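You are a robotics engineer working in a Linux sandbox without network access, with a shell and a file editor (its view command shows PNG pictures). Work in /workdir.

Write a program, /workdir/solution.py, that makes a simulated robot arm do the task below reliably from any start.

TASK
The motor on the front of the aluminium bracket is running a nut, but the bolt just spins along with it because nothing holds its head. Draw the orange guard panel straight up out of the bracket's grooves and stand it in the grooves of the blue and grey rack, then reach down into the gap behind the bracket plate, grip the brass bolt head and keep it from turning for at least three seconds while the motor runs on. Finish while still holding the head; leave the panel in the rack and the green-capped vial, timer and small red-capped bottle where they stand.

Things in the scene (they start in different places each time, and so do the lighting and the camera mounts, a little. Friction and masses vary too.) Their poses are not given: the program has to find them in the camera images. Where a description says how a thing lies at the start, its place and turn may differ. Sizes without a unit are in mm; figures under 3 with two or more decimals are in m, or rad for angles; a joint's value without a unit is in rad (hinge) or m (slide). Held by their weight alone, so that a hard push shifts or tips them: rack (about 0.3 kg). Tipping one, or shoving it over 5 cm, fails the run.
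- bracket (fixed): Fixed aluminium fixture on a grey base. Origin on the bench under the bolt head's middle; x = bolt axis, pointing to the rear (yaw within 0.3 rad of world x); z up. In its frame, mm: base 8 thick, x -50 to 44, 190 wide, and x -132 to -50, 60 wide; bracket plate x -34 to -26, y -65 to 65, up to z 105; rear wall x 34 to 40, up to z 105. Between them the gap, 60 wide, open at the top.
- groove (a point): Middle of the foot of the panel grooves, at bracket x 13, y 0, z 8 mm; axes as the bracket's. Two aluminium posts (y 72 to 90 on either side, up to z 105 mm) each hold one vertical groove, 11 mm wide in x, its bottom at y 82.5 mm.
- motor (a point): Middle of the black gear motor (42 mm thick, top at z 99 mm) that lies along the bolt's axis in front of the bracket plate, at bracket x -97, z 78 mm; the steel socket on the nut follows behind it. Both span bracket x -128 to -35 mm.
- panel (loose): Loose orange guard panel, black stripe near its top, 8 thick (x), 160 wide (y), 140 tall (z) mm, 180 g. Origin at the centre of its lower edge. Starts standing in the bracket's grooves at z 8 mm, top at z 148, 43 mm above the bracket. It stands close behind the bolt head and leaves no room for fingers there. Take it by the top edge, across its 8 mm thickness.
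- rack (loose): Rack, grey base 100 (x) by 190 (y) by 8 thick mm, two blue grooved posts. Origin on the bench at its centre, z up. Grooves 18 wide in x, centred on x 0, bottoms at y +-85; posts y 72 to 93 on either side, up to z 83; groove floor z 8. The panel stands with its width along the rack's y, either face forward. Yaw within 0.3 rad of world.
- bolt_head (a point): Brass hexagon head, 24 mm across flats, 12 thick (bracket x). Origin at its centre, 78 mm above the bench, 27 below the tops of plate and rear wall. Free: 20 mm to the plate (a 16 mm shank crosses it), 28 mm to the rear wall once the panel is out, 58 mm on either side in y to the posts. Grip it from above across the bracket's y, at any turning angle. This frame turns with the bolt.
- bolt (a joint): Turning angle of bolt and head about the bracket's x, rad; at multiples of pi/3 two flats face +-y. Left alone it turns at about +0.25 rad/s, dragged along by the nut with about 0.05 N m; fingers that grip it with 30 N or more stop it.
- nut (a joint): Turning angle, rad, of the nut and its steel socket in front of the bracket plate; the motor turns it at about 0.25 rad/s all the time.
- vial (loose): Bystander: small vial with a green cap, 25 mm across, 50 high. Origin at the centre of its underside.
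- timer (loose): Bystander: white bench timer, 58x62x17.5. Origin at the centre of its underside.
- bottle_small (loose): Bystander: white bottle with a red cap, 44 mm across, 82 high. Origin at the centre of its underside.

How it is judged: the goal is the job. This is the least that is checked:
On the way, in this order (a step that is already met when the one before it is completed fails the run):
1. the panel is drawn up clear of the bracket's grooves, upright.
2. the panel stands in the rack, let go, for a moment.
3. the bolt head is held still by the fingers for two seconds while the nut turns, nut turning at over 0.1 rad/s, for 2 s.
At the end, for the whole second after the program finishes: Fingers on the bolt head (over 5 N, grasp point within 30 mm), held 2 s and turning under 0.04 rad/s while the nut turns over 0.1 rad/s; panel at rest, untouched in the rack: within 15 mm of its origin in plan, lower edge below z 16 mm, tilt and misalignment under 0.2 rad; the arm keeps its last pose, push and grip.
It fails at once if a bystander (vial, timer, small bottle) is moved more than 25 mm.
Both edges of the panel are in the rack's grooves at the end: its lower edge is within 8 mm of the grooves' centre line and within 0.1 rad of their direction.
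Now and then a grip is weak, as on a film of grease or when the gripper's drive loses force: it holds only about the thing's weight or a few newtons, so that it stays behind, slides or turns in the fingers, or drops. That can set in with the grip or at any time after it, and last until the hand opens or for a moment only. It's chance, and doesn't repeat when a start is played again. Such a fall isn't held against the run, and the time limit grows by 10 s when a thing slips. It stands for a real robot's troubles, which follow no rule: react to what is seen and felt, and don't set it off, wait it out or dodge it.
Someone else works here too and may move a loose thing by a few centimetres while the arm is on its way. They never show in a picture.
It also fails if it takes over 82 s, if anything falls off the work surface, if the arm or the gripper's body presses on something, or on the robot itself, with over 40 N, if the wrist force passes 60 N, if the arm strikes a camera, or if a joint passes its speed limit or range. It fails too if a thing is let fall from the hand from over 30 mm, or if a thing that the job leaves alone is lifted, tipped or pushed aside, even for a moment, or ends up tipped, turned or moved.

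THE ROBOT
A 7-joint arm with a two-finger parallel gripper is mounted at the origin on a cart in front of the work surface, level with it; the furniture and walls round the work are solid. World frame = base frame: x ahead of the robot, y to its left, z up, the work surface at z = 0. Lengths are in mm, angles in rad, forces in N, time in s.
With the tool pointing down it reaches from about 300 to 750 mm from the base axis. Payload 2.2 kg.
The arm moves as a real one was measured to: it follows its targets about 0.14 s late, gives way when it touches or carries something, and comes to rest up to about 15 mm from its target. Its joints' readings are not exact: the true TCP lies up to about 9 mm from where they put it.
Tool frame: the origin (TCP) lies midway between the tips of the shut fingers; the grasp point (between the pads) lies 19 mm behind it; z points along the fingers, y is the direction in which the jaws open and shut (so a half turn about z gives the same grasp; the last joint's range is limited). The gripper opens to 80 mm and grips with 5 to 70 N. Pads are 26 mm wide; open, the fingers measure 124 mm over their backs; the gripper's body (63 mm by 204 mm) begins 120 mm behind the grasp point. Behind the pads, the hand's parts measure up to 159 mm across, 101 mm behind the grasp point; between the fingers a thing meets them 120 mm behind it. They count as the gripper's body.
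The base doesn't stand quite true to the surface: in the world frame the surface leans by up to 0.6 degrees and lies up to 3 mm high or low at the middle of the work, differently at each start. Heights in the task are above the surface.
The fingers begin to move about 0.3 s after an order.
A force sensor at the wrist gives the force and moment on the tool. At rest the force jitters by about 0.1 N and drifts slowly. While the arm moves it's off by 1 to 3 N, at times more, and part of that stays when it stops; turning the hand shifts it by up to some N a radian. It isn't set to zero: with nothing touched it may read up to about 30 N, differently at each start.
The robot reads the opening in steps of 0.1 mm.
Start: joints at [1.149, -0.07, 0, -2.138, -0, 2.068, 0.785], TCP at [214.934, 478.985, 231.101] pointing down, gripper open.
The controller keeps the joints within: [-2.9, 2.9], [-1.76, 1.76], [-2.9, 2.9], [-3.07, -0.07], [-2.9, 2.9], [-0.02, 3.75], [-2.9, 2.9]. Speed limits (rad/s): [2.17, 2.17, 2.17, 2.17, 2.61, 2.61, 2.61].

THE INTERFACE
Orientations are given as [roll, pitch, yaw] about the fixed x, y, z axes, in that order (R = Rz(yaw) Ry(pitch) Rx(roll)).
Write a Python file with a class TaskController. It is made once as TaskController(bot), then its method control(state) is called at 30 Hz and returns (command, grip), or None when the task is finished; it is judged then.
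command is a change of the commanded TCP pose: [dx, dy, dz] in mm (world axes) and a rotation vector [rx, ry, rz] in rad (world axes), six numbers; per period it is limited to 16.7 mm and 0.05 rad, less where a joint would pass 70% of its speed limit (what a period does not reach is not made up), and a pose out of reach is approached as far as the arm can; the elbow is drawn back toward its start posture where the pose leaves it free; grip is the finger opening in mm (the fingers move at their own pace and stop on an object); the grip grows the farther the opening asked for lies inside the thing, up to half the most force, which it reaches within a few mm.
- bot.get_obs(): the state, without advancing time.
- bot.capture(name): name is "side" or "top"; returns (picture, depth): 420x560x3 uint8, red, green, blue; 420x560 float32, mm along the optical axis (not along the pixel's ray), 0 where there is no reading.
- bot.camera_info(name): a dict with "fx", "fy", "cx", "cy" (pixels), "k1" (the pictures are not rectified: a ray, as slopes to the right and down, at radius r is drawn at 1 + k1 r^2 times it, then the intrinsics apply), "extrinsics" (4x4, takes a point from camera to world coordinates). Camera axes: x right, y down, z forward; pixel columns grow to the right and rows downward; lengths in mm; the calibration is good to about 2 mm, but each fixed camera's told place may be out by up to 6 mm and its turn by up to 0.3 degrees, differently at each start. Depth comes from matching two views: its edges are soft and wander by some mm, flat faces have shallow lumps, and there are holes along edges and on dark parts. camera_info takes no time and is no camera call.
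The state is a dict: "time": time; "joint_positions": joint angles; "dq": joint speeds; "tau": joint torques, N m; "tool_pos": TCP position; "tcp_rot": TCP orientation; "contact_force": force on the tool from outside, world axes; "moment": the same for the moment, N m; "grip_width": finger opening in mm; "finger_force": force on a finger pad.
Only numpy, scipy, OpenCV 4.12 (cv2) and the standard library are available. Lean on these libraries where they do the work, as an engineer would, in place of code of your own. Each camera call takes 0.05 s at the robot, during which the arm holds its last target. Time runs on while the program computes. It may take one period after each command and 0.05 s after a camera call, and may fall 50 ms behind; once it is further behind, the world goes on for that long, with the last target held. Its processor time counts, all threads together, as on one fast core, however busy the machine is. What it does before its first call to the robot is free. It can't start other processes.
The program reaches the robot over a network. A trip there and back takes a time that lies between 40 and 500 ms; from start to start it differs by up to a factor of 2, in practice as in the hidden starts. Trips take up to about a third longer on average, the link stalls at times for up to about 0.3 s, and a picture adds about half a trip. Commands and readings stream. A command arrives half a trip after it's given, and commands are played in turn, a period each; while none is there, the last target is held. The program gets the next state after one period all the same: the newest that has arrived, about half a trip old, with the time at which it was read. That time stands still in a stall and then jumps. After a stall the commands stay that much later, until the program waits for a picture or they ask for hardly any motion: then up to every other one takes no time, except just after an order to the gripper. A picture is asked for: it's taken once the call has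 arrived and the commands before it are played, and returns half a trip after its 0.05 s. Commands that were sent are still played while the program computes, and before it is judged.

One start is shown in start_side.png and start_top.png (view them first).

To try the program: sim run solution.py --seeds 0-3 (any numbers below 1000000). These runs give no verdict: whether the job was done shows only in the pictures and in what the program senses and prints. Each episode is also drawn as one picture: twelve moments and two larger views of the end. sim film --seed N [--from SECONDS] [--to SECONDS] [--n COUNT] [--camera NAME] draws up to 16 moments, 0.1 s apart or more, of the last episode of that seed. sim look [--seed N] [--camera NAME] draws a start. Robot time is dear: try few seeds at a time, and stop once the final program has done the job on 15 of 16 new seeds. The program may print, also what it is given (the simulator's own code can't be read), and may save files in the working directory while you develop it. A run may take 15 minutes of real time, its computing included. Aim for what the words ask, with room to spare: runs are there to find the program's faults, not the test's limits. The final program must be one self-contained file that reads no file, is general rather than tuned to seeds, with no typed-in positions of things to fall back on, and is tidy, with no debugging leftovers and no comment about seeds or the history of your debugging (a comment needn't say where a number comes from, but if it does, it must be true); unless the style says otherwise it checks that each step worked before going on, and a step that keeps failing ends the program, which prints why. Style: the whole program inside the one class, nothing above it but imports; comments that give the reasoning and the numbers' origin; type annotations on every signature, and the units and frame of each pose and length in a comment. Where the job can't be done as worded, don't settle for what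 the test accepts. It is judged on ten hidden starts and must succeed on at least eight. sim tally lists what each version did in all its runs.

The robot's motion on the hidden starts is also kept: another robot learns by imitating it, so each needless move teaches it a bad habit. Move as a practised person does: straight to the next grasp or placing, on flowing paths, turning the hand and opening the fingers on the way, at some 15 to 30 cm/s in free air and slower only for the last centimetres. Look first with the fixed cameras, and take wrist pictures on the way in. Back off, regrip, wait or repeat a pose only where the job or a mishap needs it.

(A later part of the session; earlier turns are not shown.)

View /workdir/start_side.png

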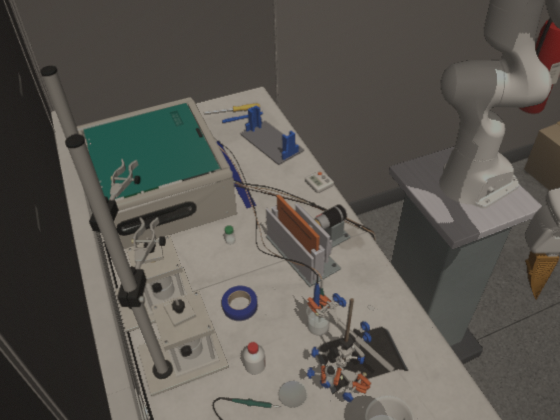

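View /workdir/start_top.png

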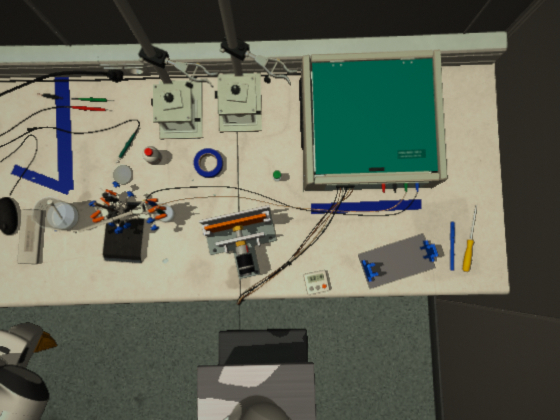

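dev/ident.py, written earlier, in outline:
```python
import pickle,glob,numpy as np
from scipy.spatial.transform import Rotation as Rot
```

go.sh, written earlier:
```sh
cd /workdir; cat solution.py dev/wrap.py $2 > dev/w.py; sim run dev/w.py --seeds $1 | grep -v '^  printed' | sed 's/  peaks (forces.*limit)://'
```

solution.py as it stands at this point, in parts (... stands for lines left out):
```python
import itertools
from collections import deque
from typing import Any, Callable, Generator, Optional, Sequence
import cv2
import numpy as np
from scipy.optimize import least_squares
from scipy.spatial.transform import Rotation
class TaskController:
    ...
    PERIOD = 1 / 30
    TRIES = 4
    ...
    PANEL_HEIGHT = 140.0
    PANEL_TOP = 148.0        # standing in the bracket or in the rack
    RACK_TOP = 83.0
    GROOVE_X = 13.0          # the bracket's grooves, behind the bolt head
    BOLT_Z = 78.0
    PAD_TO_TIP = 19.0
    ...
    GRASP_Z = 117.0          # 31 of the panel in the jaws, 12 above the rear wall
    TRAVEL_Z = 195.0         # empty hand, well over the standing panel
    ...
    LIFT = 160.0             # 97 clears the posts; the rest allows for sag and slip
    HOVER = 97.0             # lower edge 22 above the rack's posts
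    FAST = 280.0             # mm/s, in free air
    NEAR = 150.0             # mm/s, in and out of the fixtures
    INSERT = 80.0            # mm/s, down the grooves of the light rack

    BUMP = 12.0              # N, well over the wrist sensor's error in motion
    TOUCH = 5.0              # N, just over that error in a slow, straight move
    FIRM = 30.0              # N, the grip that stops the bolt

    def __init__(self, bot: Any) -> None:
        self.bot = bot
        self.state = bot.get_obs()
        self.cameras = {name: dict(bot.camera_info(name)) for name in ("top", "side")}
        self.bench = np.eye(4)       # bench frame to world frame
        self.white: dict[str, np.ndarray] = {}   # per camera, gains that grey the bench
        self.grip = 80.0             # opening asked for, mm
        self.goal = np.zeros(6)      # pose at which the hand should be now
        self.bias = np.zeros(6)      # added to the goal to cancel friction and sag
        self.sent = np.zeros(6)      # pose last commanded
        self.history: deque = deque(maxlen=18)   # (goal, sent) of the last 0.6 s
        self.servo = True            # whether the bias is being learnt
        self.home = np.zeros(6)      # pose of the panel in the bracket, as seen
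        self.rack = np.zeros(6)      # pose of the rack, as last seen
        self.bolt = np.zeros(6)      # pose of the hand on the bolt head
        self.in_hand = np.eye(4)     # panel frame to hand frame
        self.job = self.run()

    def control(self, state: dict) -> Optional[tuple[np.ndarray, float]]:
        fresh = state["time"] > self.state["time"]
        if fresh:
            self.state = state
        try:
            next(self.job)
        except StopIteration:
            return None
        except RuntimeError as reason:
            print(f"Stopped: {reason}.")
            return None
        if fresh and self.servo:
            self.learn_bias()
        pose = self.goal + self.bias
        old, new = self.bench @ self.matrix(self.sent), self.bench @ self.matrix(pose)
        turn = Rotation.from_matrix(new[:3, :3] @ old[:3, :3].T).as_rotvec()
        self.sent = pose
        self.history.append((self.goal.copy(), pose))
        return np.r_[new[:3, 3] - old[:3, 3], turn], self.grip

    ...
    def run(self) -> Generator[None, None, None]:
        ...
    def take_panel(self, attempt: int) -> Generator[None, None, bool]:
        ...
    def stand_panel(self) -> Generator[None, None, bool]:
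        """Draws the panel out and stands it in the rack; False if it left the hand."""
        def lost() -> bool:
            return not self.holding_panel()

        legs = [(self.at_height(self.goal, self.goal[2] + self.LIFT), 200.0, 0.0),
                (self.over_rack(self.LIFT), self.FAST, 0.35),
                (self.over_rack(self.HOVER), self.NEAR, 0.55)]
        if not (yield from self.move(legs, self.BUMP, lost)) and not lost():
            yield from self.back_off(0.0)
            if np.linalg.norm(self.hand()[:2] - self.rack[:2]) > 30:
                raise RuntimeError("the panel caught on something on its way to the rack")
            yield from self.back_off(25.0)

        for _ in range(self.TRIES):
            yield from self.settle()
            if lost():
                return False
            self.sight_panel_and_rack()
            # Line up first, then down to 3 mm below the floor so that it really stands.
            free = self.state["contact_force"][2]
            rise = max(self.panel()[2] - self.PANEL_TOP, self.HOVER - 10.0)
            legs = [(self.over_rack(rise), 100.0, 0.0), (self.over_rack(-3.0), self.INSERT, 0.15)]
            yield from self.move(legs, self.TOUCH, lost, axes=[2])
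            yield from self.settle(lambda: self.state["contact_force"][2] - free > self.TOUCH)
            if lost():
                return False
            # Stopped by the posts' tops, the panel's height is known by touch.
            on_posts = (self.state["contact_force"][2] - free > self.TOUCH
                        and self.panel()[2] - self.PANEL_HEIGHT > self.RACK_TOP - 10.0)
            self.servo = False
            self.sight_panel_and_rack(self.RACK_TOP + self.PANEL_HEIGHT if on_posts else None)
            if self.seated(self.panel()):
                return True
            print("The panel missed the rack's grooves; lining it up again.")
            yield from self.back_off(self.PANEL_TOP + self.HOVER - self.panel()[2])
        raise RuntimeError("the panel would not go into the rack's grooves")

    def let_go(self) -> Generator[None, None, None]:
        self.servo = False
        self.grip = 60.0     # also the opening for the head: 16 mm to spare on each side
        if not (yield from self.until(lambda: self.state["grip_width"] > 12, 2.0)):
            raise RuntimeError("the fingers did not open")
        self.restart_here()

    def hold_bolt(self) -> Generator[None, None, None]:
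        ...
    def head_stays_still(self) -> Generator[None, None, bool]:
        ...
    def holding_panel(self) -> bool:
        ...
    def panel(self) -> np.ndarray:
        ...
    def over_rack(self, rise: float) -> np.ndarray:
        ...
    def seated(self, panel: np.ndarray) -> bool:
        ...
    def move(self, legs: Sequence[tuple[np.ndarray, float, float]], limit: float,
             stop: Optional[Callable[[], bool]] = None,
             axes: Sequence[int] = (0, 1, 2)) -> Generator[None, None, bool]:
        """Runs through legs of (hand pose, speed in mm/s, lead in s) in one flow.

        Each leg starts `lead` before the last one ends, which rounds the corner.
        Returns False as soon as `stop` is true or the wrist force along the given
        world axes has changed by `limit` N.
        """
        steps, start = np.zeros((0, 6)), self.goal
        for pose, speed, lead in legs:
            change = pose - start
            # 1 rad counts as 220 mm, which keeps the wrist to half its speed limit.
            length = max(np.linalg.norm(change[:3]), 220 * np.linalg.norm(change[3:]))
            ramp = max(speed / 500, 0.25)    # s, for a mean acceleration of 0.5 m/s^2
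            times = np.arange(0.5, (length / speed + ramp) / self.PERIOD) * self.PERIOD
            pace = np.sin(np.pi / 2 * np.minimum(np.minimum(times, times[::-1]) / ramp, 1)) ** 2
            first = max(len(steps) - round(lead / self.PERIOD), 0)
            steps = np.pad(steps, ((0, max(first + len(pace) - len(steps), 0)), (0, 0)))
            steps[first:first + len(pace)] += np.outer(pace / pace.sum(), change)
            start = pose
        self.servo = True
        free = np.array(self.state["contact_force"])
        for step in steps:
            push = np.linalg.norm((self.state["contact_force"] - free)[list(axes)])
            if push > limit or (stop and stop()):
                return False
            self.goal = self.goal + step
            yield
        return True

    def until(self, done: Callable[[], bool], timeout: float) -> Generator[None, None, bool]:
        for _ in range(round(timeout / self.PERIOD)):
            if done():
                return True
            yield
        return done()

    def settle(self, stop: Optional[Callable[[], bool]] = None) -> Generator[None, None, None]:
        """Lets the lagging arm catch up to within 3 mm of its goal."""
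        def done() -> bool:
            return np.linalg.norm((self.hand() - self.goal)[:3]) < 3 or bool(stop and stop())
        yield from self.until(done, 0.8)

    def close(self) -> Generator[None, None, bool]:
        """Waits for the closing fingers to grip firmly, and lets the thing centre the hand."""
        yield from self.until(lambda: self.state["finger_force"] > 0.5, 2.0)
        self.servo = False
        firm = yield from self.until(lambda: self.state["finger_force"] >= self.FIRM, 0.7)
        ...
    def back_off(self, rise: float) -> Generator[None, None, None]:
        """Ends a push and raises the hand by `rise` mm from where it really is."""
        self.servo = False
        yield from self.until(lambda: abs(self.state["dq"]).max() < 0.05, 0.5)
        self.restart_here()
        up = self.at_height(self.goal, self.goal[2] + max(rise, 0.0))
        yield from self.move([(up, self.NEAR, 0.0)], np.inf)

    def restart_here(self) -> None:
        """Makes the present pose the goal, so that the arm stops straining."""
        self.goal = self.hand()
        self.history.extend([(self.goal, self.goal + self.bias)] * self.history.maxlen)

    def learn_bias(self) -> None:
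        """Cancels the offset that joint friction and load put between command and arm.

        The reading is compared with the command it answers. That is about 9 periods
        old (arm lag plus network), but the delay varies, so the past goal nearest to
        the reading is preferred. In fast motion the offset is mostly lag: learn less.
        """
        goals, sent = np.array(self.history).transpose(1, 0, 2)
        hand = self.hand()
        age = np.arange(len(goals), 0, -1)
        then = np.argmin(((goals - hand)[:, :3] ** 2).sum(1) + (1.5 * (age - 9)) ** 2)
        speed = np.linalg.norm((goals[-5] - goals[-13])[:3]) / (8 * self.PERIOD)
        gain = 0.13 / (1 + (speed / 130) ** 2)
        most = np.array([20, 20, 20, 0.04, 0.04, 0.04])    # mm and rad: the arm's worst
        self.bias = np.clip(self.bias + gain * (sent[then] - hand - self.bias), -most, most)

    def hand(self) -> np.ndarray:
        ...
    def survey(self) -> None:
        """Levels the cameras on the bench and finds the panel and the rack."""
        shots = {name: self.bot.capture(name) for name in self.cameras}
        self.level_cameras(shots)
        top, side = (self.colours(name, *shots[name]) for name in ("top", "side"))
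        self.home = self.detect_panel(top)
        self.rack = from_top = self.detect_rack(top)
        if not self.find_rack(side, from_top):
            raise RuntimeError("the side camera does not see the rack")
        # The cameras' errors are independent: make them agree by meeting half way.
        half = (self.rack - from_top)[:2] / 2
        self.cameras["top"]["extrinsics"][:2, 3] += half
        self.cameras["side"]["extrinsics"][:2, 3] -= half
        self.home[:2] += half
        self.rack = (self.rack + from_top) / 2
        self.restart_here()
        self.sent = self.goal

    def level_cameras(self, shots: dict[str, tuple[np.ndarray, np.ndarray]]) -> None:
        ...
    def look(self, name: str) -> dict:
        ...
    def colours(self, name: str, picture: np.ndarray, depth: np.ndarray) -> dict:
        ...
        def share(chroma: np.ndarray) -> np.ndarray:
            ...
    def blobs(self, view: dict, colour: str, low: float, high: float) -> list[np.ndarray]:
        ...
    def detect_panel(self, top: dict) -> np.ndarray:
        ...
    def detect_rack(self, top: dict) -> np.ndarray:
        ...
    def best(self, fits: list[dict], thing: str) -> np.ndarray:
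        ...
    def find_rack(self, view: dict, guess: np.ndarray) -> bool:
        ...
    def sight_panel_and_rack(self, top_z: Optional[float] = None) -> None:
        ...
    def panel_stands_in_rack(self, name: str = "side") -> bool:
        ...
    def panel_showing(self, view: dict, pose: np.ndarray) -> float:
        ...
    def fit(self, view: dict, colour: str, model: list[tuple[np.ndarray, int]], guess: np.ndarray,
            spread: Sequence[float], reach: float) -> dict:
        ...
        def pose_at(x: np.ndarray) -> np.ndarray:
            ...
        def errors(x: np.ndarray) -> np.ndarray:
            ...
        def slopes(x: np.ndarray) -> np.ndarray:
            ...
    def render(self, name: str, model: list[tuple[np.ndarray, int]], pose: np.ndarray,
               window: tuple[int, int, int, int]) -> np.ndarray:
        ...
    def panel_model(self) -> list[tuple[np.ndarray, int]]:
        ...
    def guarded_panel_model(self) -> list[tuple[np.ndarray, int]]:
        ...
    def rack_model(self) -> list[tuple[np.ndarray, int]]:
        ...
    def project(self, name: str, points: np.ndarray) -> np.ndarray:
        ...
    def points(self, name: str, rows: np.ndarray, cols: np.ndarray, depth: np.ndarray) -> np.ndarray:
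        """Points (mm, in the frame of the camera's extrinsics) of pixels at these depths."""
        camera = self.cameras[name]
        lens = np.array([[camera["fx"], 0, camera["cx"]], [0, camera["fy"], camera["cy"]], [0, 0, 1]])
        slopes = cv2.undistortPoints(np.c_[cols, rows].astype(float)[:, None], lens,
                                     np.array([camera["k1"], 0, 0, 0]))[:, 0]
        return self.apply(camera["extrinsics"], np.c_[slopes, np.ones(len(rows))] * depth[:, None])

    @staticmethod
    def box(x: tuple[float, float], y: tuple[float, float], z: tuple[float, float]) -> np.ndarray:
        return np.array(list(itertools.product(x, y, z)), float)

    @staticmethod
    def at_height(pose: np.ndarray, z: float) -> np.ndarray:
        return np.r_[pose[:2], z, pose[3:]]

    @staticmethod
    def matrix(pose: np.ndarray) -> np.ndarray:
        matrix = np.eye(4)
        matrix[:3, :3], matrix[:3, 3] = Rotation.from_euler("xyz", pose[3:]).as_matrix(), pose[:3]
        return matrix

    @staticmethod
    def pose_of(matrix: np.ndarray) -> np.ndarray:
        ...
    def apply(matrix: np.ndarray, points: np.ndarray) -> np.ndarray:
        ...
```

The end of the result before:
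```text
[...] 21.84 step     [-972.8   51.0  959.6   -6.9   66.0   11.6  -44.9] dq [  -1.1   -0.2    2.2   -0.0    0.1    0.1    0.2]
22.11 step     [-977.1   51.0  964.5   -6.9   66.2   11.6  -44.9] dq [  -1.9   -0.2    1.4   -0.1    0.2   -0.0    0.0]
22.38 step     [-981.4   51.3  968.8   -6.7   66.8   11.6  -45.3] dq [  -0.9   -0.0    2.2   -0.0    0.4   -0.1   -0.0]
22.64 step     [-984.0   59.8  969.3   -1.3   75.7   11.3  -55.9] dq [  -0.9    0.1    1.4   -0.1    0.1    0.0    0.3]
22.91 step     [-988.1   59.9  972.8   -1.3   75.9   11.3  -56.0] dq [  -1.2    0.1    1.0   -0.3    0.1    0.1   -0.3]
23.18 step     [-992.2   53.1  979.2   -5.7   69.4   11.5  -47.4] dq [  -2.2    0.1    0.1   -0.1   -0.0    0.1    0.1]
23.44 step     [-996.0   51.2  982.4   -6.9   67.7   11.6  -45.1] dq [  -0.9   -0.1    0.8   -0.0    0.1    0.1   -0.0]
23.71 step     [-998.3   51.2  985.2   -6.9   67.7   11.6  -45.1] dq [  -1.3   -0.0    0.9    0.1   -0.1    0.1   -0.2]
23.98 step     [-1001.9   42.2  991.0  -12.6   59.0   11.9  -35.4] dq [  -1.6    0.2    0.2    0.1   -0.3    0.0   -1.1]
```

```bash
cd /workdir; cat > dev/ident2.py <<'E'
from ident import *
from scipy.optimize import least_squares
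L=312.3
log=pickle.load(open(sorted(glob.glob('data/proto_*.pkl'))[0],'rb'))['log']; q0=log[0]['joint_positions']
M=np.array([l['joint_positions'] for l in log])
def sim(w):
    q=q0.copy(); Q=[]
    for l in log:
        Rt=Rot.from_euler('xyz',[np.pi,0,l['yaw']])
        for it in range(2):
            p,R,J=fk(q,L); e=np.r_[l['cmd']-p,(Rt*Rot.from_matrix(R).inv()).as_rotvec()]; Jp=np.linalg.pinv(J)
            q=q+Jp@e+(it==0)*(np.eye(7)-Jp@J)@(np.array([0,0,w[0],0,w[1],0,0])*(q0-q))
        Q.append(q)
    return M[9:]-np.array(Q)[:-9]
r=least_squares(lambda w:sim(w).ravel(),[.027,0.0],diff_step=.02,max_nfev=5,x_scale=.01); print(r.x*1e3); e=sim(r.x)
for i in range(0,len(e),8): print('%.2f %-8s'%(log[i+9]['time'],log[i+9]['ph']),e[i]*1e3,'dq',log[i+9]['dq']*100)
E
python3 dev/ident2.py
```

```text
[  20.8   62.3]
0.84 over     [   0.0    0.2   -0.1    0.3    0.1   -0.4   -0.4] dq [   0.3   -0.3   -0.4    0.1    0.0   -0.0   -0.2]
1.11 over     [   4.6    7.8   -2.6    8.7    0.6   -3.5    8.9] dq [  -0.1    0.1   -7.8   -3.4    0.2   -0.1  -15.5]
1.38 over     [  12.0   36.7   -9.2   32.5    4.1  -12.7    8.2] dq [ -12.9   -7.0  -16.4  -16.2    0.3    5.7  -51.9]
1.64 over     [   8.1   50.5  -11.8   44.5   10.9  -15.6    0.7] dq [ -23.5  -20.7  -27.5  -29.2   -6.8    9.0  -84.1]
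1.91 over     [   4.3   47.2  -12.8   42.2   11.8  -15.4   -2.8] dq [ -31.4  -15.0  -36.4  -24.3  -11.1   11.6 -107.4]
2.17 over     [   1.9   38.9  -11.8   33.0   15.1  -11.6   -4.2] dq [ -34.8    0.0  -37.4   -7.8   -6.9   11.7 -116.1]
2.44 over     [   1.1    1.0   -9.4    6.1   15.3   -9.7   -0.7] dq [ -33.0    5.6  -27.9    0.1    0.1   12.2 -104.5]
2.71 over     [  -0.1  -29.5   -4.9  -28.3   -6.9    2.1   13.2] dq [ -28.4   21.9  -10.7   15.3   -0.1    6.1  -72.8]
2.98 over     [   1.2  -27.5   -0.5  -29.0  -21.7    3.0   24.3] dq [ -18.6   19.1    0.1   15.8    7.2    0.8  -39.2]
3.24 over     [   7.5  -18.4   -5.8  -22.5  -22.9    2.1   24.8] dq [ -14.9    5.7   12.3    4.6    1.6   -0.3   -7.3]
3.51 over     [   6.6  -15.8   -1.5  -20.1  -22.9    2.1   25.1] dq [ -12.5   -0.1   13.9   -0.2    0.3    0.2    0.1]
3.77 overfix  [   3.8  -16.1    1.7  -20.1  -22.8    2.0   25.1] dq [ -12.3   -0.0   12.0   -0.2    0.4   -0.3   -0.6]
4.04 overfix  [   1.1  -19.5    4.1  -23.5  -22.3    4.6   24.5] dq [ -10.8    5.2   11.0    7.3    2.9   -0.1   -2.0]
4.31 overfix  [  -0.7  -17.3    6.1  -23.6  -23.0    8.6   25.1] dq [  -9.8    2.8   10.2    2.2    0.5   -0.1   -0.1]
4.58 overfix  [  -2.1  -14.9    7.4  -22.2  -22.8    8.6   24.9] dq [  -9.2   -0.2    9.1    0.1    0.2   -0.1   -0.2]
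4.84 overfix  [  -3.2  -13.6    8.3  -21.0  -22.5    8.9   24.3] dq [  -8.0   -0.1    8.3    0.2   -0.1   -0.2   -0.2]
5.11 overfix  [  -3.7  -11.6    8.9  -19.3  -22.0    9.2   23.6] dq [  -7.6    0.1    7.4   -0.3    0.2   -0.1   -0.0]
5.84 down     [ -13.7  -11.6   18.7  -19.3  -21.9    9.2   23.8] dq [  -0.0    0.0   -0.2    0.2   -0.1   -0.3    0.1]
6.11 down     [  -4.1  -12.1    9.4  -18.1  -21.8    6.6   24.1] dq [  -5.3    2.0    5.5    0.3    1.0   -0.0   -0.6]
6.38 down     [  -3.8   -9.5    8.9   -1.6  -21.6   -9.2   24.2] dq [  -6.0   16.2    5.4   -5.1    2.9   21.4   -2.0]
6.64 down     [  -3.5   -0.9    8.5    4.4  -23.7  -10.5   26.1] dq [  -5.3   16.4    5.3   -6.4    1.6   20.4   -1.1]
6.91 down     [  -3.0    5.5    7.8    7.7  -25.1  -11.9   27.4] dq [  -4.7    1.5    4.7    0.1    0.1    1.4    0.1]
7.17 down     [  -2.2    5.7    6.8    7.8  -23.9  -11.2   26.6] dq [  -4.3   -0.1    4.3    0.1   -0.1    0.1    0.2]
7.44 downfix  [  -1.3    5.8    5.8    7.8  -22.8  -11.1   25.7] dq [  -3.9   -0.1    3.7   -0.2    0.1    0.1   -0.1]
7.71 downfix  [  -0.6   16.7    4.7   20.3  -20.0  -14.3   22.6] dq [  -3.1    0.0    3.4   -2.6    0.1    1.7   -0.1]
7.97 downfix  [   0.6   17.7    3.7   19.1  -19.1  -13.1   21.9] dq [  -3.2   -0.0    3.4    0.2    0.0    0.1   -0.0]
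8.24 downfix  [   1.4   17.8    2.7   19.1  -18.4  -12.9   21.3] dq [  -2.8    0.1    2.7    0.2    0.1   -0.2   -0.2]
8.51 downfix  [   2.5   27.3    1.7   25.7  -16.5  -11.1   20.8] dq [  -2.8   -0.1    2.4   -0.6    0.3   -0.0    0.0]
8.78 downfix  [   3.4   28.1    0.7   25.9  -15.9  -10.9   20.4] dq [  -2.4    0.1    2.2    0.2    0.3   -0.1   -0.1]
9.51 close    [   3.1   28.1    1.0   25.9  -15.5  -10.9   20.1] dq [  -0.7    0.0    0.4    0.2   -0.2   -0.0    0.2]
9.78 close    [   5.4   28.2   -1.2   25.9  -15.0  -10.9   19.8] dq [  -1.7   -0.1    2.0   -0.2   -0.1    0.1   -0.1]
10.04 close    [   6.3   28.2   -2.1   25.9  -14.7   -6.3   19.5] dq [  -1.8    0.4    1.8    0.3    0.2   15.3    0.2]
10.31 close    [   7.3   28.2   -2.9   25.7  -14.3    6.1   19.3] dq [  -1.6    0.3    1.6   -0.1    0.0    0.2    0.1]
10.57 close    [   8.1   28.2   -3.9   25.7  -14.0    6.1   19.0] dq [  -1.4   -0.1    1.4   -0.1   -0.0   -0.1   -0.0]
11.31 lift     [   6.4   28.2   -2.3   25.7  -13.7    6.1   18.8] dq [   0.2    0.1   -0.0   -0.1   -0.0   -0.1   -0.4]
11.57 lift     [   9.6   28.3   -5.6   25.6  -13.4    6.3   18.6] dq [  -0.8    0.1    0.8    0.2   -0.2    0.1   -0.1]
11.84 lift     [  10.6   36.8   -6.5   20.7  -12.5   20.4   18.0] dq [  -1.1   -2.8    1.2   -0.1    0.1   -2.0   -0.1]
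12.11 lift     [  11.6   41.3   -7.1   11.1  -10.6   36.5   16.6] dq [  -0.8  -16.9    1.1    9.5    0.1  -26.7    0.2]
12.38 lift     [  12.5   33.3   -7.8    7.9   -8.5   31.6   15.1] dq [  -0.6  -19.5    0.8   14.5    0.1  -34.1   -0.1]
12.64 lift     [  13.1   26.1   -8.8    2.1   -7.3   31.1   14.1] dq [  -0.8  -13.2    0.6   15.1    0.1  -28.3    0.1]
12.91 lift     [  13.6   20.9   -9.6   -4.0   -6.9   21.4   13.8] dq [  -0.8   -7.2    0.7    7.7    0.1  -18.3   -0.2]
13.18 lift     [  14.5   19.2  -10.1   -7.6   -7.0   21.8   13.8] dq [  -0.8   -0.0    0.6    1.9   -0.2   -1.8   -0.2]
13.44 lift     [  15.1   19.5  -10.8   -7.8   -7.2   21.7   14.0] dq [  -0.7   -0.2    0.4    0.1   -0.1   -0.4    0.1]
14.18 carry    [  15.1   19.5  -10.7   -7.8   -7.4   21.7   14.2] dq [  -0.1   -0.1    0.2   -0.0   -0.0   -0.1    0.1]
14.44 carry    [  14.9   21.8  -10.6   -5.0   -7.4   20.3   16.1] dq [  -5.4    0.3    0.3   -0.0    0.1   -1.1   -2.5]
14.71 carry    [   7.2   42.1   -0.5   22.7   -3.0    8.8   16.8] dq [ -18.4   -9.4  -15.2   -9.9    0.3   -0.3  -23.0]
14.97 carry    [   1.8   53.5   -3.1   37.1    9.7   -0.4    5.7] dq [ -34.1  -19.5  -31.5  -20.9   -6.7   -0.2  -43.2]
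15.24 carry    [  -3.1   47.1   -5.1   33.7   12.9   -8.5   -1.6] dq [ -42.7   -6.5  -37.1   -6.4   -8.3   -0.0  -53.3]
15.51 carry    [  -5.7   18.2   -3.2    7.0   15.4   -4.3   -2.9] dq [ -39.4    0.0  -29.0   -0.0   -0.2    6.4  -49.4]
15.78 carry    [  -6.5  -24.2    1.6  -34.0    3.5    5.0    5.6] dq [ -28.4   16.6  -10.5   16.8   -0.2    0.7  -29.4]
16.04 carry    [  -1.9  -22.1    3.9  -34.6  -12.8    7.0   16.7] dq [ -11.3   14.0    0.1   11.8    0.2    0.0   -8.4]
16.31 carry    [   5.8  -12.0   -0.8  -27.4  -18.0    7.5   20.4] dq [ -10.0    1.5   11.6    0.8   -0.4   -0.0   -0.2]
16.57 carryfix [   5.5  -12.4    2.5  -27.0  -20.1    7.4   22.4] dq [ -10.7   -0.0   10.7   -0.1    0.7   -0.0    0.1]
16.84 carryfix [   3.1  -12.7    4.2  -27.2  -18.6    7.9   22.1] dq [ -10.0    6.7    8.9    0.2    4.8    8.1   -3.6]
17.11 carryfix [   1.3  -16.2    6.3  -29.8  -21.6    4.2   24.2] dq [  -8.9    9.3    8.6    1.4    0.9    3.4   -0.8]
17.38 carryfix [   0.2   -8.9    7.5  -25.6  -20.8    5.8   23.9] dq [  -8.0    0.2    7.7    1.4    0.7   -0.1   -0.7]
17.64 carryfix [  -0.7   -9.2    8.1  -24.3  -20.6    6.0   23.7] dq [  -6.9   -0.2    7.4    0.7    0.4    0.0   -0.0]
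17.91 carryfix [  -1.1  -10.6    8.6  -26.6  -20.7    9.3   23.7] dq [  -6.6   -0.2    6.4    0.6    0.4    0.1   -0.1]
18.64 step     [ -13.7  -10.8   20.8  -26.6  -20.1    9.3   23.1] dq [   0.1    0.1    0.0    0.4   -0.0   -0.1   -0.3]
18.91 step     [  -1.9  -11.9    9.6  -27.3  -20.3    9.6   23.3] dq [  -3.6    1.4    4.7    1.9    1.0    0.1   -0.0]
19.18 step     [  -0.6  -14.0    8.4  -29.6  -20.7   10.7   22.1] dq [  -4.6    0.9    4.7    0.6    0.2   -0.1    0.0]
19.44 step     [  -0.5  -13.1    7.8  -29.0  -20.7   10.7   22.5] dq [  -4.4    0.1    4.4    0.2    0.2    0.2    0.0]
19.71 step     [  -0.3  -16.7    7.0  -32.6  -20.8   12.0   20.7] dq [  -3.4    2.5    4.5    2.7    0.5    0.0    0.1]
19.98 step     [   0.9  -13.0    6.6  -29.4  -20.6   12.1   20.9] dq [  -3.8    0.5    3.4    0.1    0.2    0.0   -0.0]
20.24 step     [   1.3  -12.8    5.6  -29.3  -20.7   12.1   21.1] dq [  -3.6    0.3    3.0    0.0   -0.2   -0.2   -0.1]
20.51 step     [   2.1   -5.5    4.9  -20.6  -20.0   10.7   23.0] dq [  -3.2   -0.2    2.8   -0.2    0.0    0.0   -0.4]
20.77 step     [   3.1   -5.5    4.1  -20.6  -20.4   10.6   23.2] dq [  -2.4   -0.2    2.8    0.0   -0.1    0.0    0.2]
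21.04 step     [   4.2   -1.9    3.3  -16.2  -20.3   10.0   23.4] dq [  -3.4    0.1    1.6    0.2    0.1    0.3   -1.3]
21.31 step     [   4.5    1.7    2.1  -11.9  -20.2    9.3   22.9] dq [  -2.0    0.2    2.3   -0.1   -0.0    0.2    0.0]
21.57 step     [   5.8    1.7    1.5  -11.9  -20.3    9.3   23.2] dq [  -1.9   -0.1    2.2    0.2    0.4    0.0    0.4]
21.84 step     [   6.2    6.6    0.1   -6.1  -19.4    8.4   18.5] dq [  -1.1   -0.2    2.2   -0.0    0.1    0.1    0.2]
22.11 step     [   7.5    6.6   -0.5   -6.1  -19.5    8.4   18.7] dq [  -1.9   -0.2    1.4   -0.1    0.2   -0.0    0.0]
22.38 step     [   8.3    6.8   -1.1   -5.9  -19.4    8.4   18.7] dq [  -0.9   -0.0    2.2   -0.0    0.4   -0.1   -0.0]
22.64 step     [   9.2   11.5   -2.4   -0.3  -18.7    7.5   14.3] dq [  -0.9    0.1    1.4   -0.1    0.1    0.0    0.3]
22.91 step     [   9.8   11.5   -3.5   -0.3  -18.9    7.5   14.5] dq [  -1.2    0.1    1.0   -0.3    0.1    0.1   -0.3]
23.18 step     [  11.2    7.6   -3.8   -4.9  -19.2    8.2   18.4] dq [  -2.2    0.1    0.1   -0.1   -0.0    0.1    0.1]
23.44 step     [  11.4    6.6   -5.0   -6.1  -19.4    8.4   19.6] dq [  -0.9   -0.1    0.8   -0.0    0.1    0.1   -0.0]
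23.71 step     [  12.5    6.6   -5.7   -6.1  -19.6    8.4   19.7] dq [  -1.3   -0.0    0.9    0.1   -0.1    0.1   -0.2]
23.98 step     [  13.3    1.6   -6.0  -11.9  -19.9    9.3   23.1] dq [  -1.6    0.2    0.2    0.1   -0.3    0.0   -1.1]
```

```bash
cd /workdir; cat > dev/ident3.py <<'E'
from ident import *
from scipy.optimize import least_squares
L=312.3
# task-space error against joint friction pushed through a joint + Cartesian spring
S=[]
def mat(p): 
    m=np.eye(4); m[:3,:3]=Rot.from_euler('xyz',p[3:]).as_matrix(); m[:3,3]=p[:3]; return m
runs=[]
for f in sorted(glob.glob('data/proto_*.pkl')):
    log=pickle.load(open(f,'rb'))['log']
    runs.append((log,np.array([np.r_[l['cmd'],0,0,l['yaw']] for l in log]),np.array([np.r_[l['tool_pos'],(l['tcp_rot'][0])%(2*np.pi)-np.pi,l['tcp_rot'][1:]] for l in log])))
from scipy.signal import lfilter
rows=[]
for log,C,H in runs:
    Q=np.array([l['joint_positions'] for l in log]); dq=np.array([l['dq'] for l in log]); tau=np.array([l['tau'] for l in log])
    for i in range(14,len(log)-2):
        if abs(C[i]-C[i-14]).max()>.05 or log[i]['ph']=='close' or abs(dq[i,[1,3,5]]).max()>.01: continue
        e=H[i]-C[i]; e[3:5]=Rot.from_euler('z',C[i,5]).as_matrix()[:2,:2]@e[3:5]; e[:3]/=1e3
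        J=fk(Q[i],107)[2]; J[:3]/=1e3; Jt=fk(Q[i],L)[2]; Jt[:3]/=1e3
        d=np.linalg.pinv(Jt)@(-e)
        rows.append((log[i]['time'],log[i]['ph'],d,J,Jt,tau[i],dq[i]))
Kq=np.diag([40,30,50,25,35,25,10.])
for r in rows[::4]:
    t,ph,d,J,Jt,tau,dq=r
    print('%5.1f %-8s'%(t,ph),'flange',(Kq+J.T@np.diag([750]*3+[15]*3)@J)@d*10,'tau',tau*10)
E
python3 dev/ident3.py
```

```text
  3.5 over     flange [  -6.8    0.9   -8.3   21.7    8.3    5.6   -3.5] tau [ -14.4 -256.3   10.3  231.4   14.5   26.2   -3.7]
  5.1 overfix  flange [  -7.3   -2.7   -8.2   20.7    8.6    2.6   -3.3] tau [ -13.5 -277.8    8.6  230.8   14.9   23.6   -4.0]
  7.1 down     flange [  -8.9   -6.2   -7.0   -1.3    9.2    3.7   -3.5] tau [ -13.6 -307.4    4.9  204.8   13.8   27.3   -3.5]
  8.0 downfix  flange [  -8.7  -16.3   -7.2   -6.4    7.4    2.9   -2.8] tau [ -14.1 -315.2    5.8  200.8   12.2   27.2   -3.5]
  8.8 downfix  flange [  -8.1  -28.5   -6.9   -6.3    6.2    2.3   -2.9] tau [ -13.5 -323.5    6.1  200.1   11.3   26.9   -3.2]
 13.5 lift     flange [  -6.7  -55.6   -7.6   39.4    1.6    0.9   -2.3] tau [ -13.1 -303.6    7.1  249.1    9.4   21.8   -2.5]
 16.5 carry    flange [ -11.2  -16.2  -13.3   39.0    6.9    8.2   -2.8] tau [ -16.4 -262.3   12.4  249.6   15.2   26.9   -4.0]
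 19.2 step     flange [ -12.5  -14.1  -14.0   38.5    7.8    7.1   -2.9] tau [ -15.4 -286.3    6.6  248.4   15.4   25.7   -4.0]
 20.6 step     flange [ -10.8  -19.2  -12.0   32.3    7.8    4.9   -3.3] tau [ -15.7 -293.5    6.4  243.8   15.0   24.2   -3.4]
 22.0 step     flange [ -12.6  -25.3  -13.8   21.2    7.7    2.1   -2.2] tau [ -15.8 -298.9    5.4  236.4   15.2   23.0   -2.9]
 23.4 step     flange [ -10.0  -25.1  -11.1   21.1    7.7    2.1   -2.5] tau [ -15.1 -298.6    6.0  236.9   14.8   23.2   -3.1]
  4.4 overfix  flange [  -6.7    0.4   -8.9   22.4    8.0    4.3   -3.4] tau [ -14.9 -259.8   10.3  230.3   14.5   25.0   -3.7]
  5.2 down     flange [  -6.6   -0.6   -8.7   21.1    8.0    3.4   -3.4] tau [ -15.0 -263.5    9.7  229.9   14.2   24.6   -4.6]
  7.8 downfix  flange [  -8.3  -15.7   -7.8   -6.4    8.0    3.0   -2.9] tau [ -15.2 -301.2    5.1  197.8   12.8   27.2   -3.5]
  8.6 downfix  flange [  -7.8  -27.4   -7.4   -6.5    7.3    2.1   -2.8] tau [ -15.3 -309.5    5.3  197.4   12.4   26.4   -3.2]
 13.3 lift     flange [  -6.0  -54.2   -7.9   38.9    4.2    0.7   -2.7] tau [ -14.6 -289.2    5.2  248.3   12.5   21.6   -3.8]
 16.2 carry    flange [ -17.2  -23.9  -16.0   38.8    7.5    2.4   -2.7] tau [ -21.3 -326.6  -11.4  250.6   12.5   21.2   -2.1]
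 17.8 carryfix flange [ -15.7  -15.7  -14.4   37.6    3.6    8.8   -2.2] tau [ -20.2 -342.8   -6.3  249.5    9.1   27.2   -2.3]
 18.9 step     flange [ -16.4  -17.0  -15.8   38.0    1.0    8.0   -0.7] tau [ -20.5 -347.6   -4.9  250.5    6.7   26.8   -0.9]
 20.4 step     flange [ -13.5  -21.9  -13.8   32.8   -2.9    6.1   -0.0] tau [ -20.9 -354.2   -1.9  246.4    2.8   25.2   -0.1]
 21.8 step     flange [ -15.2  -29.8  -16.2   22.7   -5.8    3.9    0.7] tau [ -21.1 -361.1   -1.2  239.4    0.2   24.6    0.1]
 23.1 step     flange [ -12.4  -30.3  -13.8   23.1   -7.0    4.0    0.8] tau [ -20.5 -361.8    0.9  239.0   -0.7   25.2    0.6]
```

```bash
cd /workdir; cat > dev/ident4.py <<'E'
from ident import *
from scipy.signal import savgol_filter
def frames(q):
    T=np.eye(4); F=[]
    for (a,d,al),t in zip(DH,q):
        al*=np.pi/2; ca,sa,c,s=np.cos(al),np.sin(al),np.cos(t),np.sin(t)
        T=T@np.array([[c,-s,0,a/1e3],[s*ca,c*ca,-sa,-d*sa/1e3],[s*sa,c*sa,ca,d*ca/1e3],[0,0,0,1]]); F.append(T[2])
    return np.ravel(F)
for group in [[f] for f in sorted(glob.glob('data/run_*.pkl'))+sorted(glob.glob('data/proto_*.pkl'))]:
  A=[];b=[]
  for f in group:
    log=pickle.load(open(f,'rb'))['log']; dq=np.array([l['dq'] for l in log]); ac=savgol_filter(dq,7,2,deriv=1,delta=1/30,axis=0)
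    for i,l in enumerate(log):
        q=l['joint_positions']; G=np.array([(frames(q+e)-frames(q-e))/2e-4 for e in np.eye(7)*1e-4]); held=l['finger_force']>10
        if held and l['tool_pos'][2]<235: continue
        for j in range(7):
            if abs(dq[i,j])>.025:
                e=np.eye(7)[j]; A.append(np.r_[e*np.sign(dq[i,j]),e*dq[i,j],G[j],G[j,-4:]*held,np.outer(e,ac[i]).ravel()]); b.append(l['tau'][j])
  A=np.array(A); x=np.linalg.solve(A.T@A+1e-4*np.eye(A.shape[1]),A.T@b); print(x[:7]*10,'visc',x[7:14]*10,np.std(A@x-b))
E
python3 dev/ident4.py
```

```text
[  12.8   18.6    7.0   10.2    6.9    0.2    4.0] visc [  -9.1   -9.0  -25.7   -1.8   -1.5    5.6   -0.3] 0.3274200121606103
[  14.5   19.4    6.8    9.4    6.0    3.9    4.0] visc [ -14.9  -18.6  -14.5   -0.4   -0.5   -0.8   -0.3] 0.2639883610999016
[  10.8   16.2    4.6    9.3    9.4    3.9    4.0] visc [   2.6   -3.3  -12.3   -0.9   -2.9    0.0   -0.4] 0.2622964433859887
[  14.4   15.2    7.7   10.0    8.1   16.1    3.9] visc [ -13.8    8.4  -13.8   -1.1  -18.4   12.9   -0.3] 0.0796495262554106
[  15.8   13.4    5.9    9.7    8.9    3.9    4.0] visc [ -14.9   -0.5  -10.0    4.8  -32.3   -3.1   -0.0] 0.11579073006420416
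```

```bash
cd /workdir; python3 - <<'E'
s=open('solution.py').read()
def rep(a,b):
    global s
    assert s.count(a)==1,a
    s=s.replace(a,b)
rep('''        self.sent = np.zeros(6)      # pose last commanded
''','''        self.commanded = np.eye(4)   # hand frame to world frame, as last commanded
        self.drive = np.zeros(7)     # the way each joint was last asked to turn, -1 to 1
''')
rep('''        try:
            next(self.job)''','''        try:
            next(self.job)''')
rep('''        old, new = self.bench @ self.matrix(self.sent), self.bench @ self.matrix(pose)
        turn = Rotation.from_matrix(new[:3, :3] @ old[:3, :3].T).as_rotvec()
        self.sent = pose
        self.history.append((self.goal.copy(), pose))
        return np.r_[new[:3, 3] - old[:3, 3], turn], self.grip
''','''        extra = self.friction_lead(self.difference(self.matrix(self.history[-1][0]), self.matrix(self.goal)))
        self.history.append((self.goal, pose))
        target = self.bench @ self.matrix(pose)
        target[:3, 3] += extra[:3]
        target[:3, :3] = Rotation.from_rotvec(extra[3:]).as_matrix() @ target[:3, :3]
        command, self.commanded = self.difference(self.commanded, target), target
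        return command, self.grip
''')
rep("        self.sent = self.goal\n","        self.commanded = self.bench @ self.matrix(self.goal)\n")
rep('''    def learn_bias(self)''','''    def friction_lead(self, step: np.ndarray) -> np.ndarray:
        """How far the command must lead the hand for the joints to overcome their friction.

        The arm acts as a spring, so a joint that turns back sticks until the command
        has moved by up to 10 mm. `step` is this period's change of the goal; it and the
        result are [shift in mm, rotation vector], world axes.
        """
        angles = self.state["joint_positions"]
        tips, flange = self.jacobian(0.0), self.jacobian(205.0)
        inverse = np.linalg.pinv(tips)
        # Besides the step, the controller draws the elbow (joint 3) back to its start.
        elbow = np.eye(7)[2] * -0.027 * angles[2]
        turns = inverse @ (step * self.TO_SI - tips @ elbow) + elbow
        self.drive = np.clip(self.drive + turns / 0.004, -1, 1)    # 8 mrad for a full reversal
        spring = np.diag(self.JOINT_SPRING) + flange.T @ np.diag(self.TOOL_SPRING) @ flange
        return tips @ np.linalg.solve(spring, self.FRICTION * self.drive) / self.TO_SI

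    def jacobian(self, behind: float) -> np.ndarray:
        """Joint speeds to velocity (m and rad, world axes) `behind` mm behind the fingertips."""
        frame, frames = np.eye(4), []
        for (reach, rise, twist), angle in zip(self.LINKS, self.state["joint_positions"]):
            c, s = np.cos(angle), np.sin(angle)
            across = np.array([[1, 0, 0, reach], [0, np.cos(twist), -np.sin(twist), 0],
                               [0, np.sin(twist), np.cos(twist), 0], [0, 0, 0, 1]])
            frame = frame @ across @ np.array([[c, -s, 0, 0], [s, c, 0, 0], [0, 0, 1, rise], [0, 0, 0, 1]])
            frames.append(frame[:3])
        axes, origins = np.array(frames)[:, :, 2], np.array(frames)[:, :, 3]
        point = self.state["tool_pos"] - behind * axes[-1]
        return np.r_[np.cross(axes, point - origins).T / 1000, axes.T]

    def learn_bias(self)''')
rep('''    def __init__(self, bot''','''    # The arm. Links (a mm, d mm, twist) in modified DH form are a Franka's, which
    # reproduce the TCP reported. Springs and friction were matched to logged motion.
    LINKS = ((0, 333, 0), (0, 0, -np.pi / 2), (0, 316, np.pi / 2), (82.5, 0, np.pi / 2),
             (-82.5, 384, -np.pi / 2), (0, 0, np.pi / 2), (88, 0, np.pi / 2))
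    JOINT_SPRING = (40, 30, 50, 25, 35, 25, 10)                 # N m/rad
    TOOL_SPRING = (600, 600, 600, 15, 15, 15)                   # N/m, N m/rad, at the flange
    FRICTION = np.array([1.2, 1.7, 0.7, 1.1, 0.7, 0.4, 0.35])   # N m
    TO_SI = np.array([1e-3, 1e-3, 1e-3, 1, 1, 1])               # mm and rad to m and rad

    def __init__(self, bot''')
rep('''    @staticmethod
    def apply(''','''    @staticmethod
    def difference(old: np.ndarray, new: np.ndarray) -> np.ndarray:
        """Shift (mm) and rotation vector from one frame to another, in their common axes."""
        return np.r_[new[:3, 3] - old[:3, 3], Rotation.from_matrix(new[:3, :3] @ old[:3, :3].T).as_rotvec()]

    @staticmethod
    def apply(''')
rep('''        free = np.array(self.state["contact_force"])
        for step in steps:
            push = np.linalg.norm((self.state["contact_force"] - free)[list(axes)])
''','''        forces: deque = deque(maxlen=12)    # only 0.4 s: the reading shifts as the hand turns
        for step in steps:
            forces.append(self.state["contact_force"])
            push = np.linalg.norm((forces[-1] - forces[0])[list(axes)])
''')
rep("220 mm, which keeps the wrist to half its","270 mm, which keeps the wrist near half its")
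rep("220 * np","270 * np")
rep('''    def settle(self, stop: Optional[Callable[[], bool]] = None) -> Generator[None, None, None]:
        """Lets the lagging arm catch up to within 3 mm of its goal."""
        def done() -> bool:
            return np.linalg.norm((self.hand() - self.goal)[:3]) < 3 or bool(stop and stop())
        yield from self.until(done, 0.8)
''','''    def settle(self) -> Generator[None, None, None]:
        """Waits until the lagging hand is down to 30 mm/s, slow enough for a picture."""
        yield from self.until(lambda: np.linalg.norm(self.jacobian(0.0)[:3] @ self.state["dq"]) < 0.03, 0.8)
''')
rep('''yield from self.settle(lambda: self.state["contact_force"][2] - free > self.TOUCH)''','yield from self.settle()')
rep('''yield from self.until(lambda: abs(self.state["dq"]).max() < 0.05, 0.5)''','yield from self.settle()')
rep("self.grip = 60.0     # also the opening for the head: 16 mm","self.grip = 64.0     # also the opening for the head: 18 mm")
open('solution.py','w').write(s)
E
cat > dev/entry.py <<'E'
import pickle,sys,glob,os,numpy as np
np.set_printoptions(suppress=True,linewidth=220,formatter={'float':lambda x:'%5.1f'%x})
sys.path.insert(0,'.')
from solution import TaskController as T
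for f in sorted(glob.glob('data/run_*.pkl'),key=os.path.getmtime)[-int(sys.argv[1]):]:
    log=pickle.load(open(f,'rb'))['log']; out=[]; prev=0
    for l in log:
        c=T.apply(np.linalg.inv(T.matrix(l['rack']))@T.matrix(l['panel']),np.array([[0,-80,-140.],[0,80,-140.]])); z=c[:,2].min()
        if l['time']>5 and abs(c[0,0])<30 and abs(c[0,1]+80)<30 and l['finger_force']>5:
            for h in(83,50,20):
                if prev>h>=z: out.append('z%d x%s y%5.1f'%(h,c[:,0],c[:,1].mean()))
        prev=z
    print(f[9:-4].ljust(8),' | '.join(out))
E
python3 dev/entry.py 3; bash dev/go.sh 3-6;  python3 dev/entry.py 4
```

```text
511_114  z83 x[  0.7   0.5] y  0.2 | z50 x[  0.2   0.1] y  0.2 | z20 x[  0.2   0.1] y  0.2
524_56   z83 x[  4.7   4.6] y -1.2 | z50 x[  2.7   2.6] y -0.9 | z20 x[  0.5   0.4] y  0.0
502_110  z83 x[-14.2 -13.4] y  2.2 | z83 x[ -4.4  -5.1] y  2.3 | z50 x[  1.1   0.9] y -2.1 | z20 x[ -0.4  -0.6] y -1.8
seed 3: ran (22.05 s)
 {'wrist_N': 11.78, 'joint_speed': 0.59}; upsets: ['rack was moved 25 mm at 6.9 s']
    4.4 closed True pulled [ 2.  -1.2 -4.1  2.3  7.1  0.5] w 6.2
    7.9 side rack d [-13.4  21.2   0.    0.    0.   -9.2] m 0.88
    7.9 side panel d [ 1.6 -2.5  0.1 -0.6  2.5 -4.4] in rack [ 16.3 -24.9  99.9  -1.5  11.2   8.6] c 7 m 0.93
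    9.1 move stopped [ 427.8 -355.4  181.8  -10.7    8.4 1575.3] [ 1.2 -1.4  6. ] 6.161
    9.4 side panel d [-0.5  3.8 -0.2  2.3  2.  -1.1] in rack [  1.3  -0.5  82.8  -6.6 -12.7  -2.9] c 14 m 0.91
    The panel missed the rack's grooves; lining it up again.
    10.3 side panel d [ 2.7  1.5 -0.1  0.1  1.  -5.2] in rack [  1.5   2.7 101.1  -3.9 -10.2  -8.5] c 9 m 0.93
    12.2 side panel d [-0.2  1.  -0.1  0.5  2.9 -4.2] in rack [ 1.5  0.3 14.8 -1.1 -2.5 -6.6] c 10 m 0.90
    16.5 top panel d [-0.1 -0.4  0.   0.   1.4  1.6] in rack [-0.3 -0.4  8.   0.   1.4  1.6] c 2 m 0.88
    17.1 closed True pulled [ 0.5 -2.4 -3.8  3.3  3.  -6.7] w 21.4
    Done: the panel stands in the rack and the bolt head is held still.
    log 520_19 w 21.4 ff 35.0
seed 4: ran (14.3 s, 0.06 s of it while the program computed)
 {'wrist_N': 26.65, 'joint_speed': 0.29}
    4.2 closed True pulled [ 3.  -0.3 -2.2 -2.6  1.5 -1.6] w 6.6
    5.0 move stopped [ 541.    42.   158.9    8.5   -2.8 1318. ] [-4.2  0.1 -2.8] 2.121
    6.0 side rack d [ 1.   0.7  0.   0.   0.  17.3] m 0.66
    6.0 side panel d [ 18.9   2.5   0.    0.  128.6 -12.6] in rack [  0.9   2.9   9.2  -0.  128.6 -12.6] c 101 m 0.13
    9.1 closed False pulled [  2.2  -0.4 -10.5  -3.9   0.8  -1. ] w 9.0
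    9.3 side rack d [68.6 75.3  0.   0.   0.  18.5] m 0.00
    9.3 side panel d [  14.3   -1.8    0.     0.   282.5 -120.2] in rack [ -24.4    3.2   13.5    0.   282.5 -120.2] c 142 m 0.01
    10.7 move stopped [ 533.9   41.3  100.4    9.7    3.3 1314.7] [-6.   0.3 -9.4] 58.176
    11.2 side rack d [ 5.6 76.2  0.   0.   0.  -3.7] m 0.00
    11.2 side panel d [  11.    -0.5    0.     0.   267.  -140.8] in rack [ -25.6    4.9   13.     0.   267.  -140.8] c 162 m 0.00
    12.7 closed False pulled [ 6.3 -0.7 20.9 -9.4 -6.1 -2.6] w 21.8
    12.9 side rack d [ 84.5 115.6   0.    0.    0.  -57.4] m 0.00
    12.9 side panel d [  16.1    0.2    0.     0.   296.6 -105.1] in rack [ -24.6    4.9   14.1    0.   296.6 -105.1] c 131 m 0.01
    Stopped: the panel could not be drawn out and kept in the hand.
    log 537_40 w 21.8 ff 0.0
seed 5: ran (19.0 s)
 {'wrist_N': 5.97, 'joint_speed': 0.54}
    4.1 closed True pulled [ 2.3  0.2 -3.2 -0.2  2.4 -0.6] w 6.6
    7.3 side panel d [-1.6 -1.5  0.1 -0.4  4.6 -7.5] in rack [ -3.   -0.7 101.   -3.4  10.    1.3] c 17 m 0.88
    9.3 side panel d [-0.6 -0.3  0.   0.   1.8 -2.3] in rack [-0.4 -0.2  7.8 -0.6  1.5 -1.2] c 9 m 0.90
    13.4 top panel d [-0.1  0.5  0.   0.   5.2  4. ] in rack [-0.9  0.4  8.  -0.   5.2  4. ] c 36 m 0.86
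    14.1 closed True pulled [-0.  -7.2 -4.5 -3.6  5.7 -7.7] w 21.9
    Done: the panel stands in the rack and the bolt head is held still.
    log 540_99 w 21.8 ff 35.0
seed 6: ran (19.83 s)
 {'wrist_N': 6.82, 'joint_speed': 0.54}
    3.6 top rack d [0. 0. 0. 0. 0. 0.] m 0.66
    4.3 closed True pulled [ 2.9 -0.4 -2.6 -1.2  3.   0.2] w 6.4
    7.6 side panel d [ 3.8 -3.8  0.1 -0.4  1.6 -5.5] in rack [  4.1  -5.1 100.5  -1.   11.4   5.8] c 13 m 0.94
    9.7 side panel d [-0.2  0.2 -0.   0.2  1.8 -4.1] in rack [ 0.3  0.5  7.5  1.2  1.5 -1.4] c 9 m 0.93
    14.2 top rack d [0.2 0.3 0.  0.  0.  4.9] m 0.63
    14.2 top panel d [ 1.7  1.4  0.   0.  -4.3  8.2] in rack [ 2.6  1.   8.   0.  -4.3  8.2] c 3 m 0.86
    14.8 closed True pulled [ -0.2  -9.5  -5.1  -1.6   5.  -12.3] w 22.7
    Done: the panel stands in the rack and the bolt head is held still.
    log 530_38 w 22.6 ff 35.0
seed 3 drawn, picture: /workdir/pics/film_15_3.png
seed 4 drawn, picture: /workdir/pics/film_15_4.png
seed 5 drawn, picture: /workdir/pics/film_15_5.png
seed 6 drawn, picture: /workdir/pics/film_15_6.png
4 run
540_99   z83 x[  0.6   0.5] y  0.8 | z50 x[ -0.2  -0.3] y  0.4 | z20 x[ -0.1  -0.2] y  0.3
530_38   z83 x[  0.2   0.2] y  2.3 | z50 x[ -0.2   0.1] y  2.0 | z20 x[ -0.1   0.1] y  1.0
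520_19   z83 x[ -0.2  -0.1] y  2.3 | z83 x[  1.2   1.3] y -3.2 | z50 x[  0.5   0.3] y -1.3 | z20 x[  0.0  -0.1] y -0.1
537_40
```

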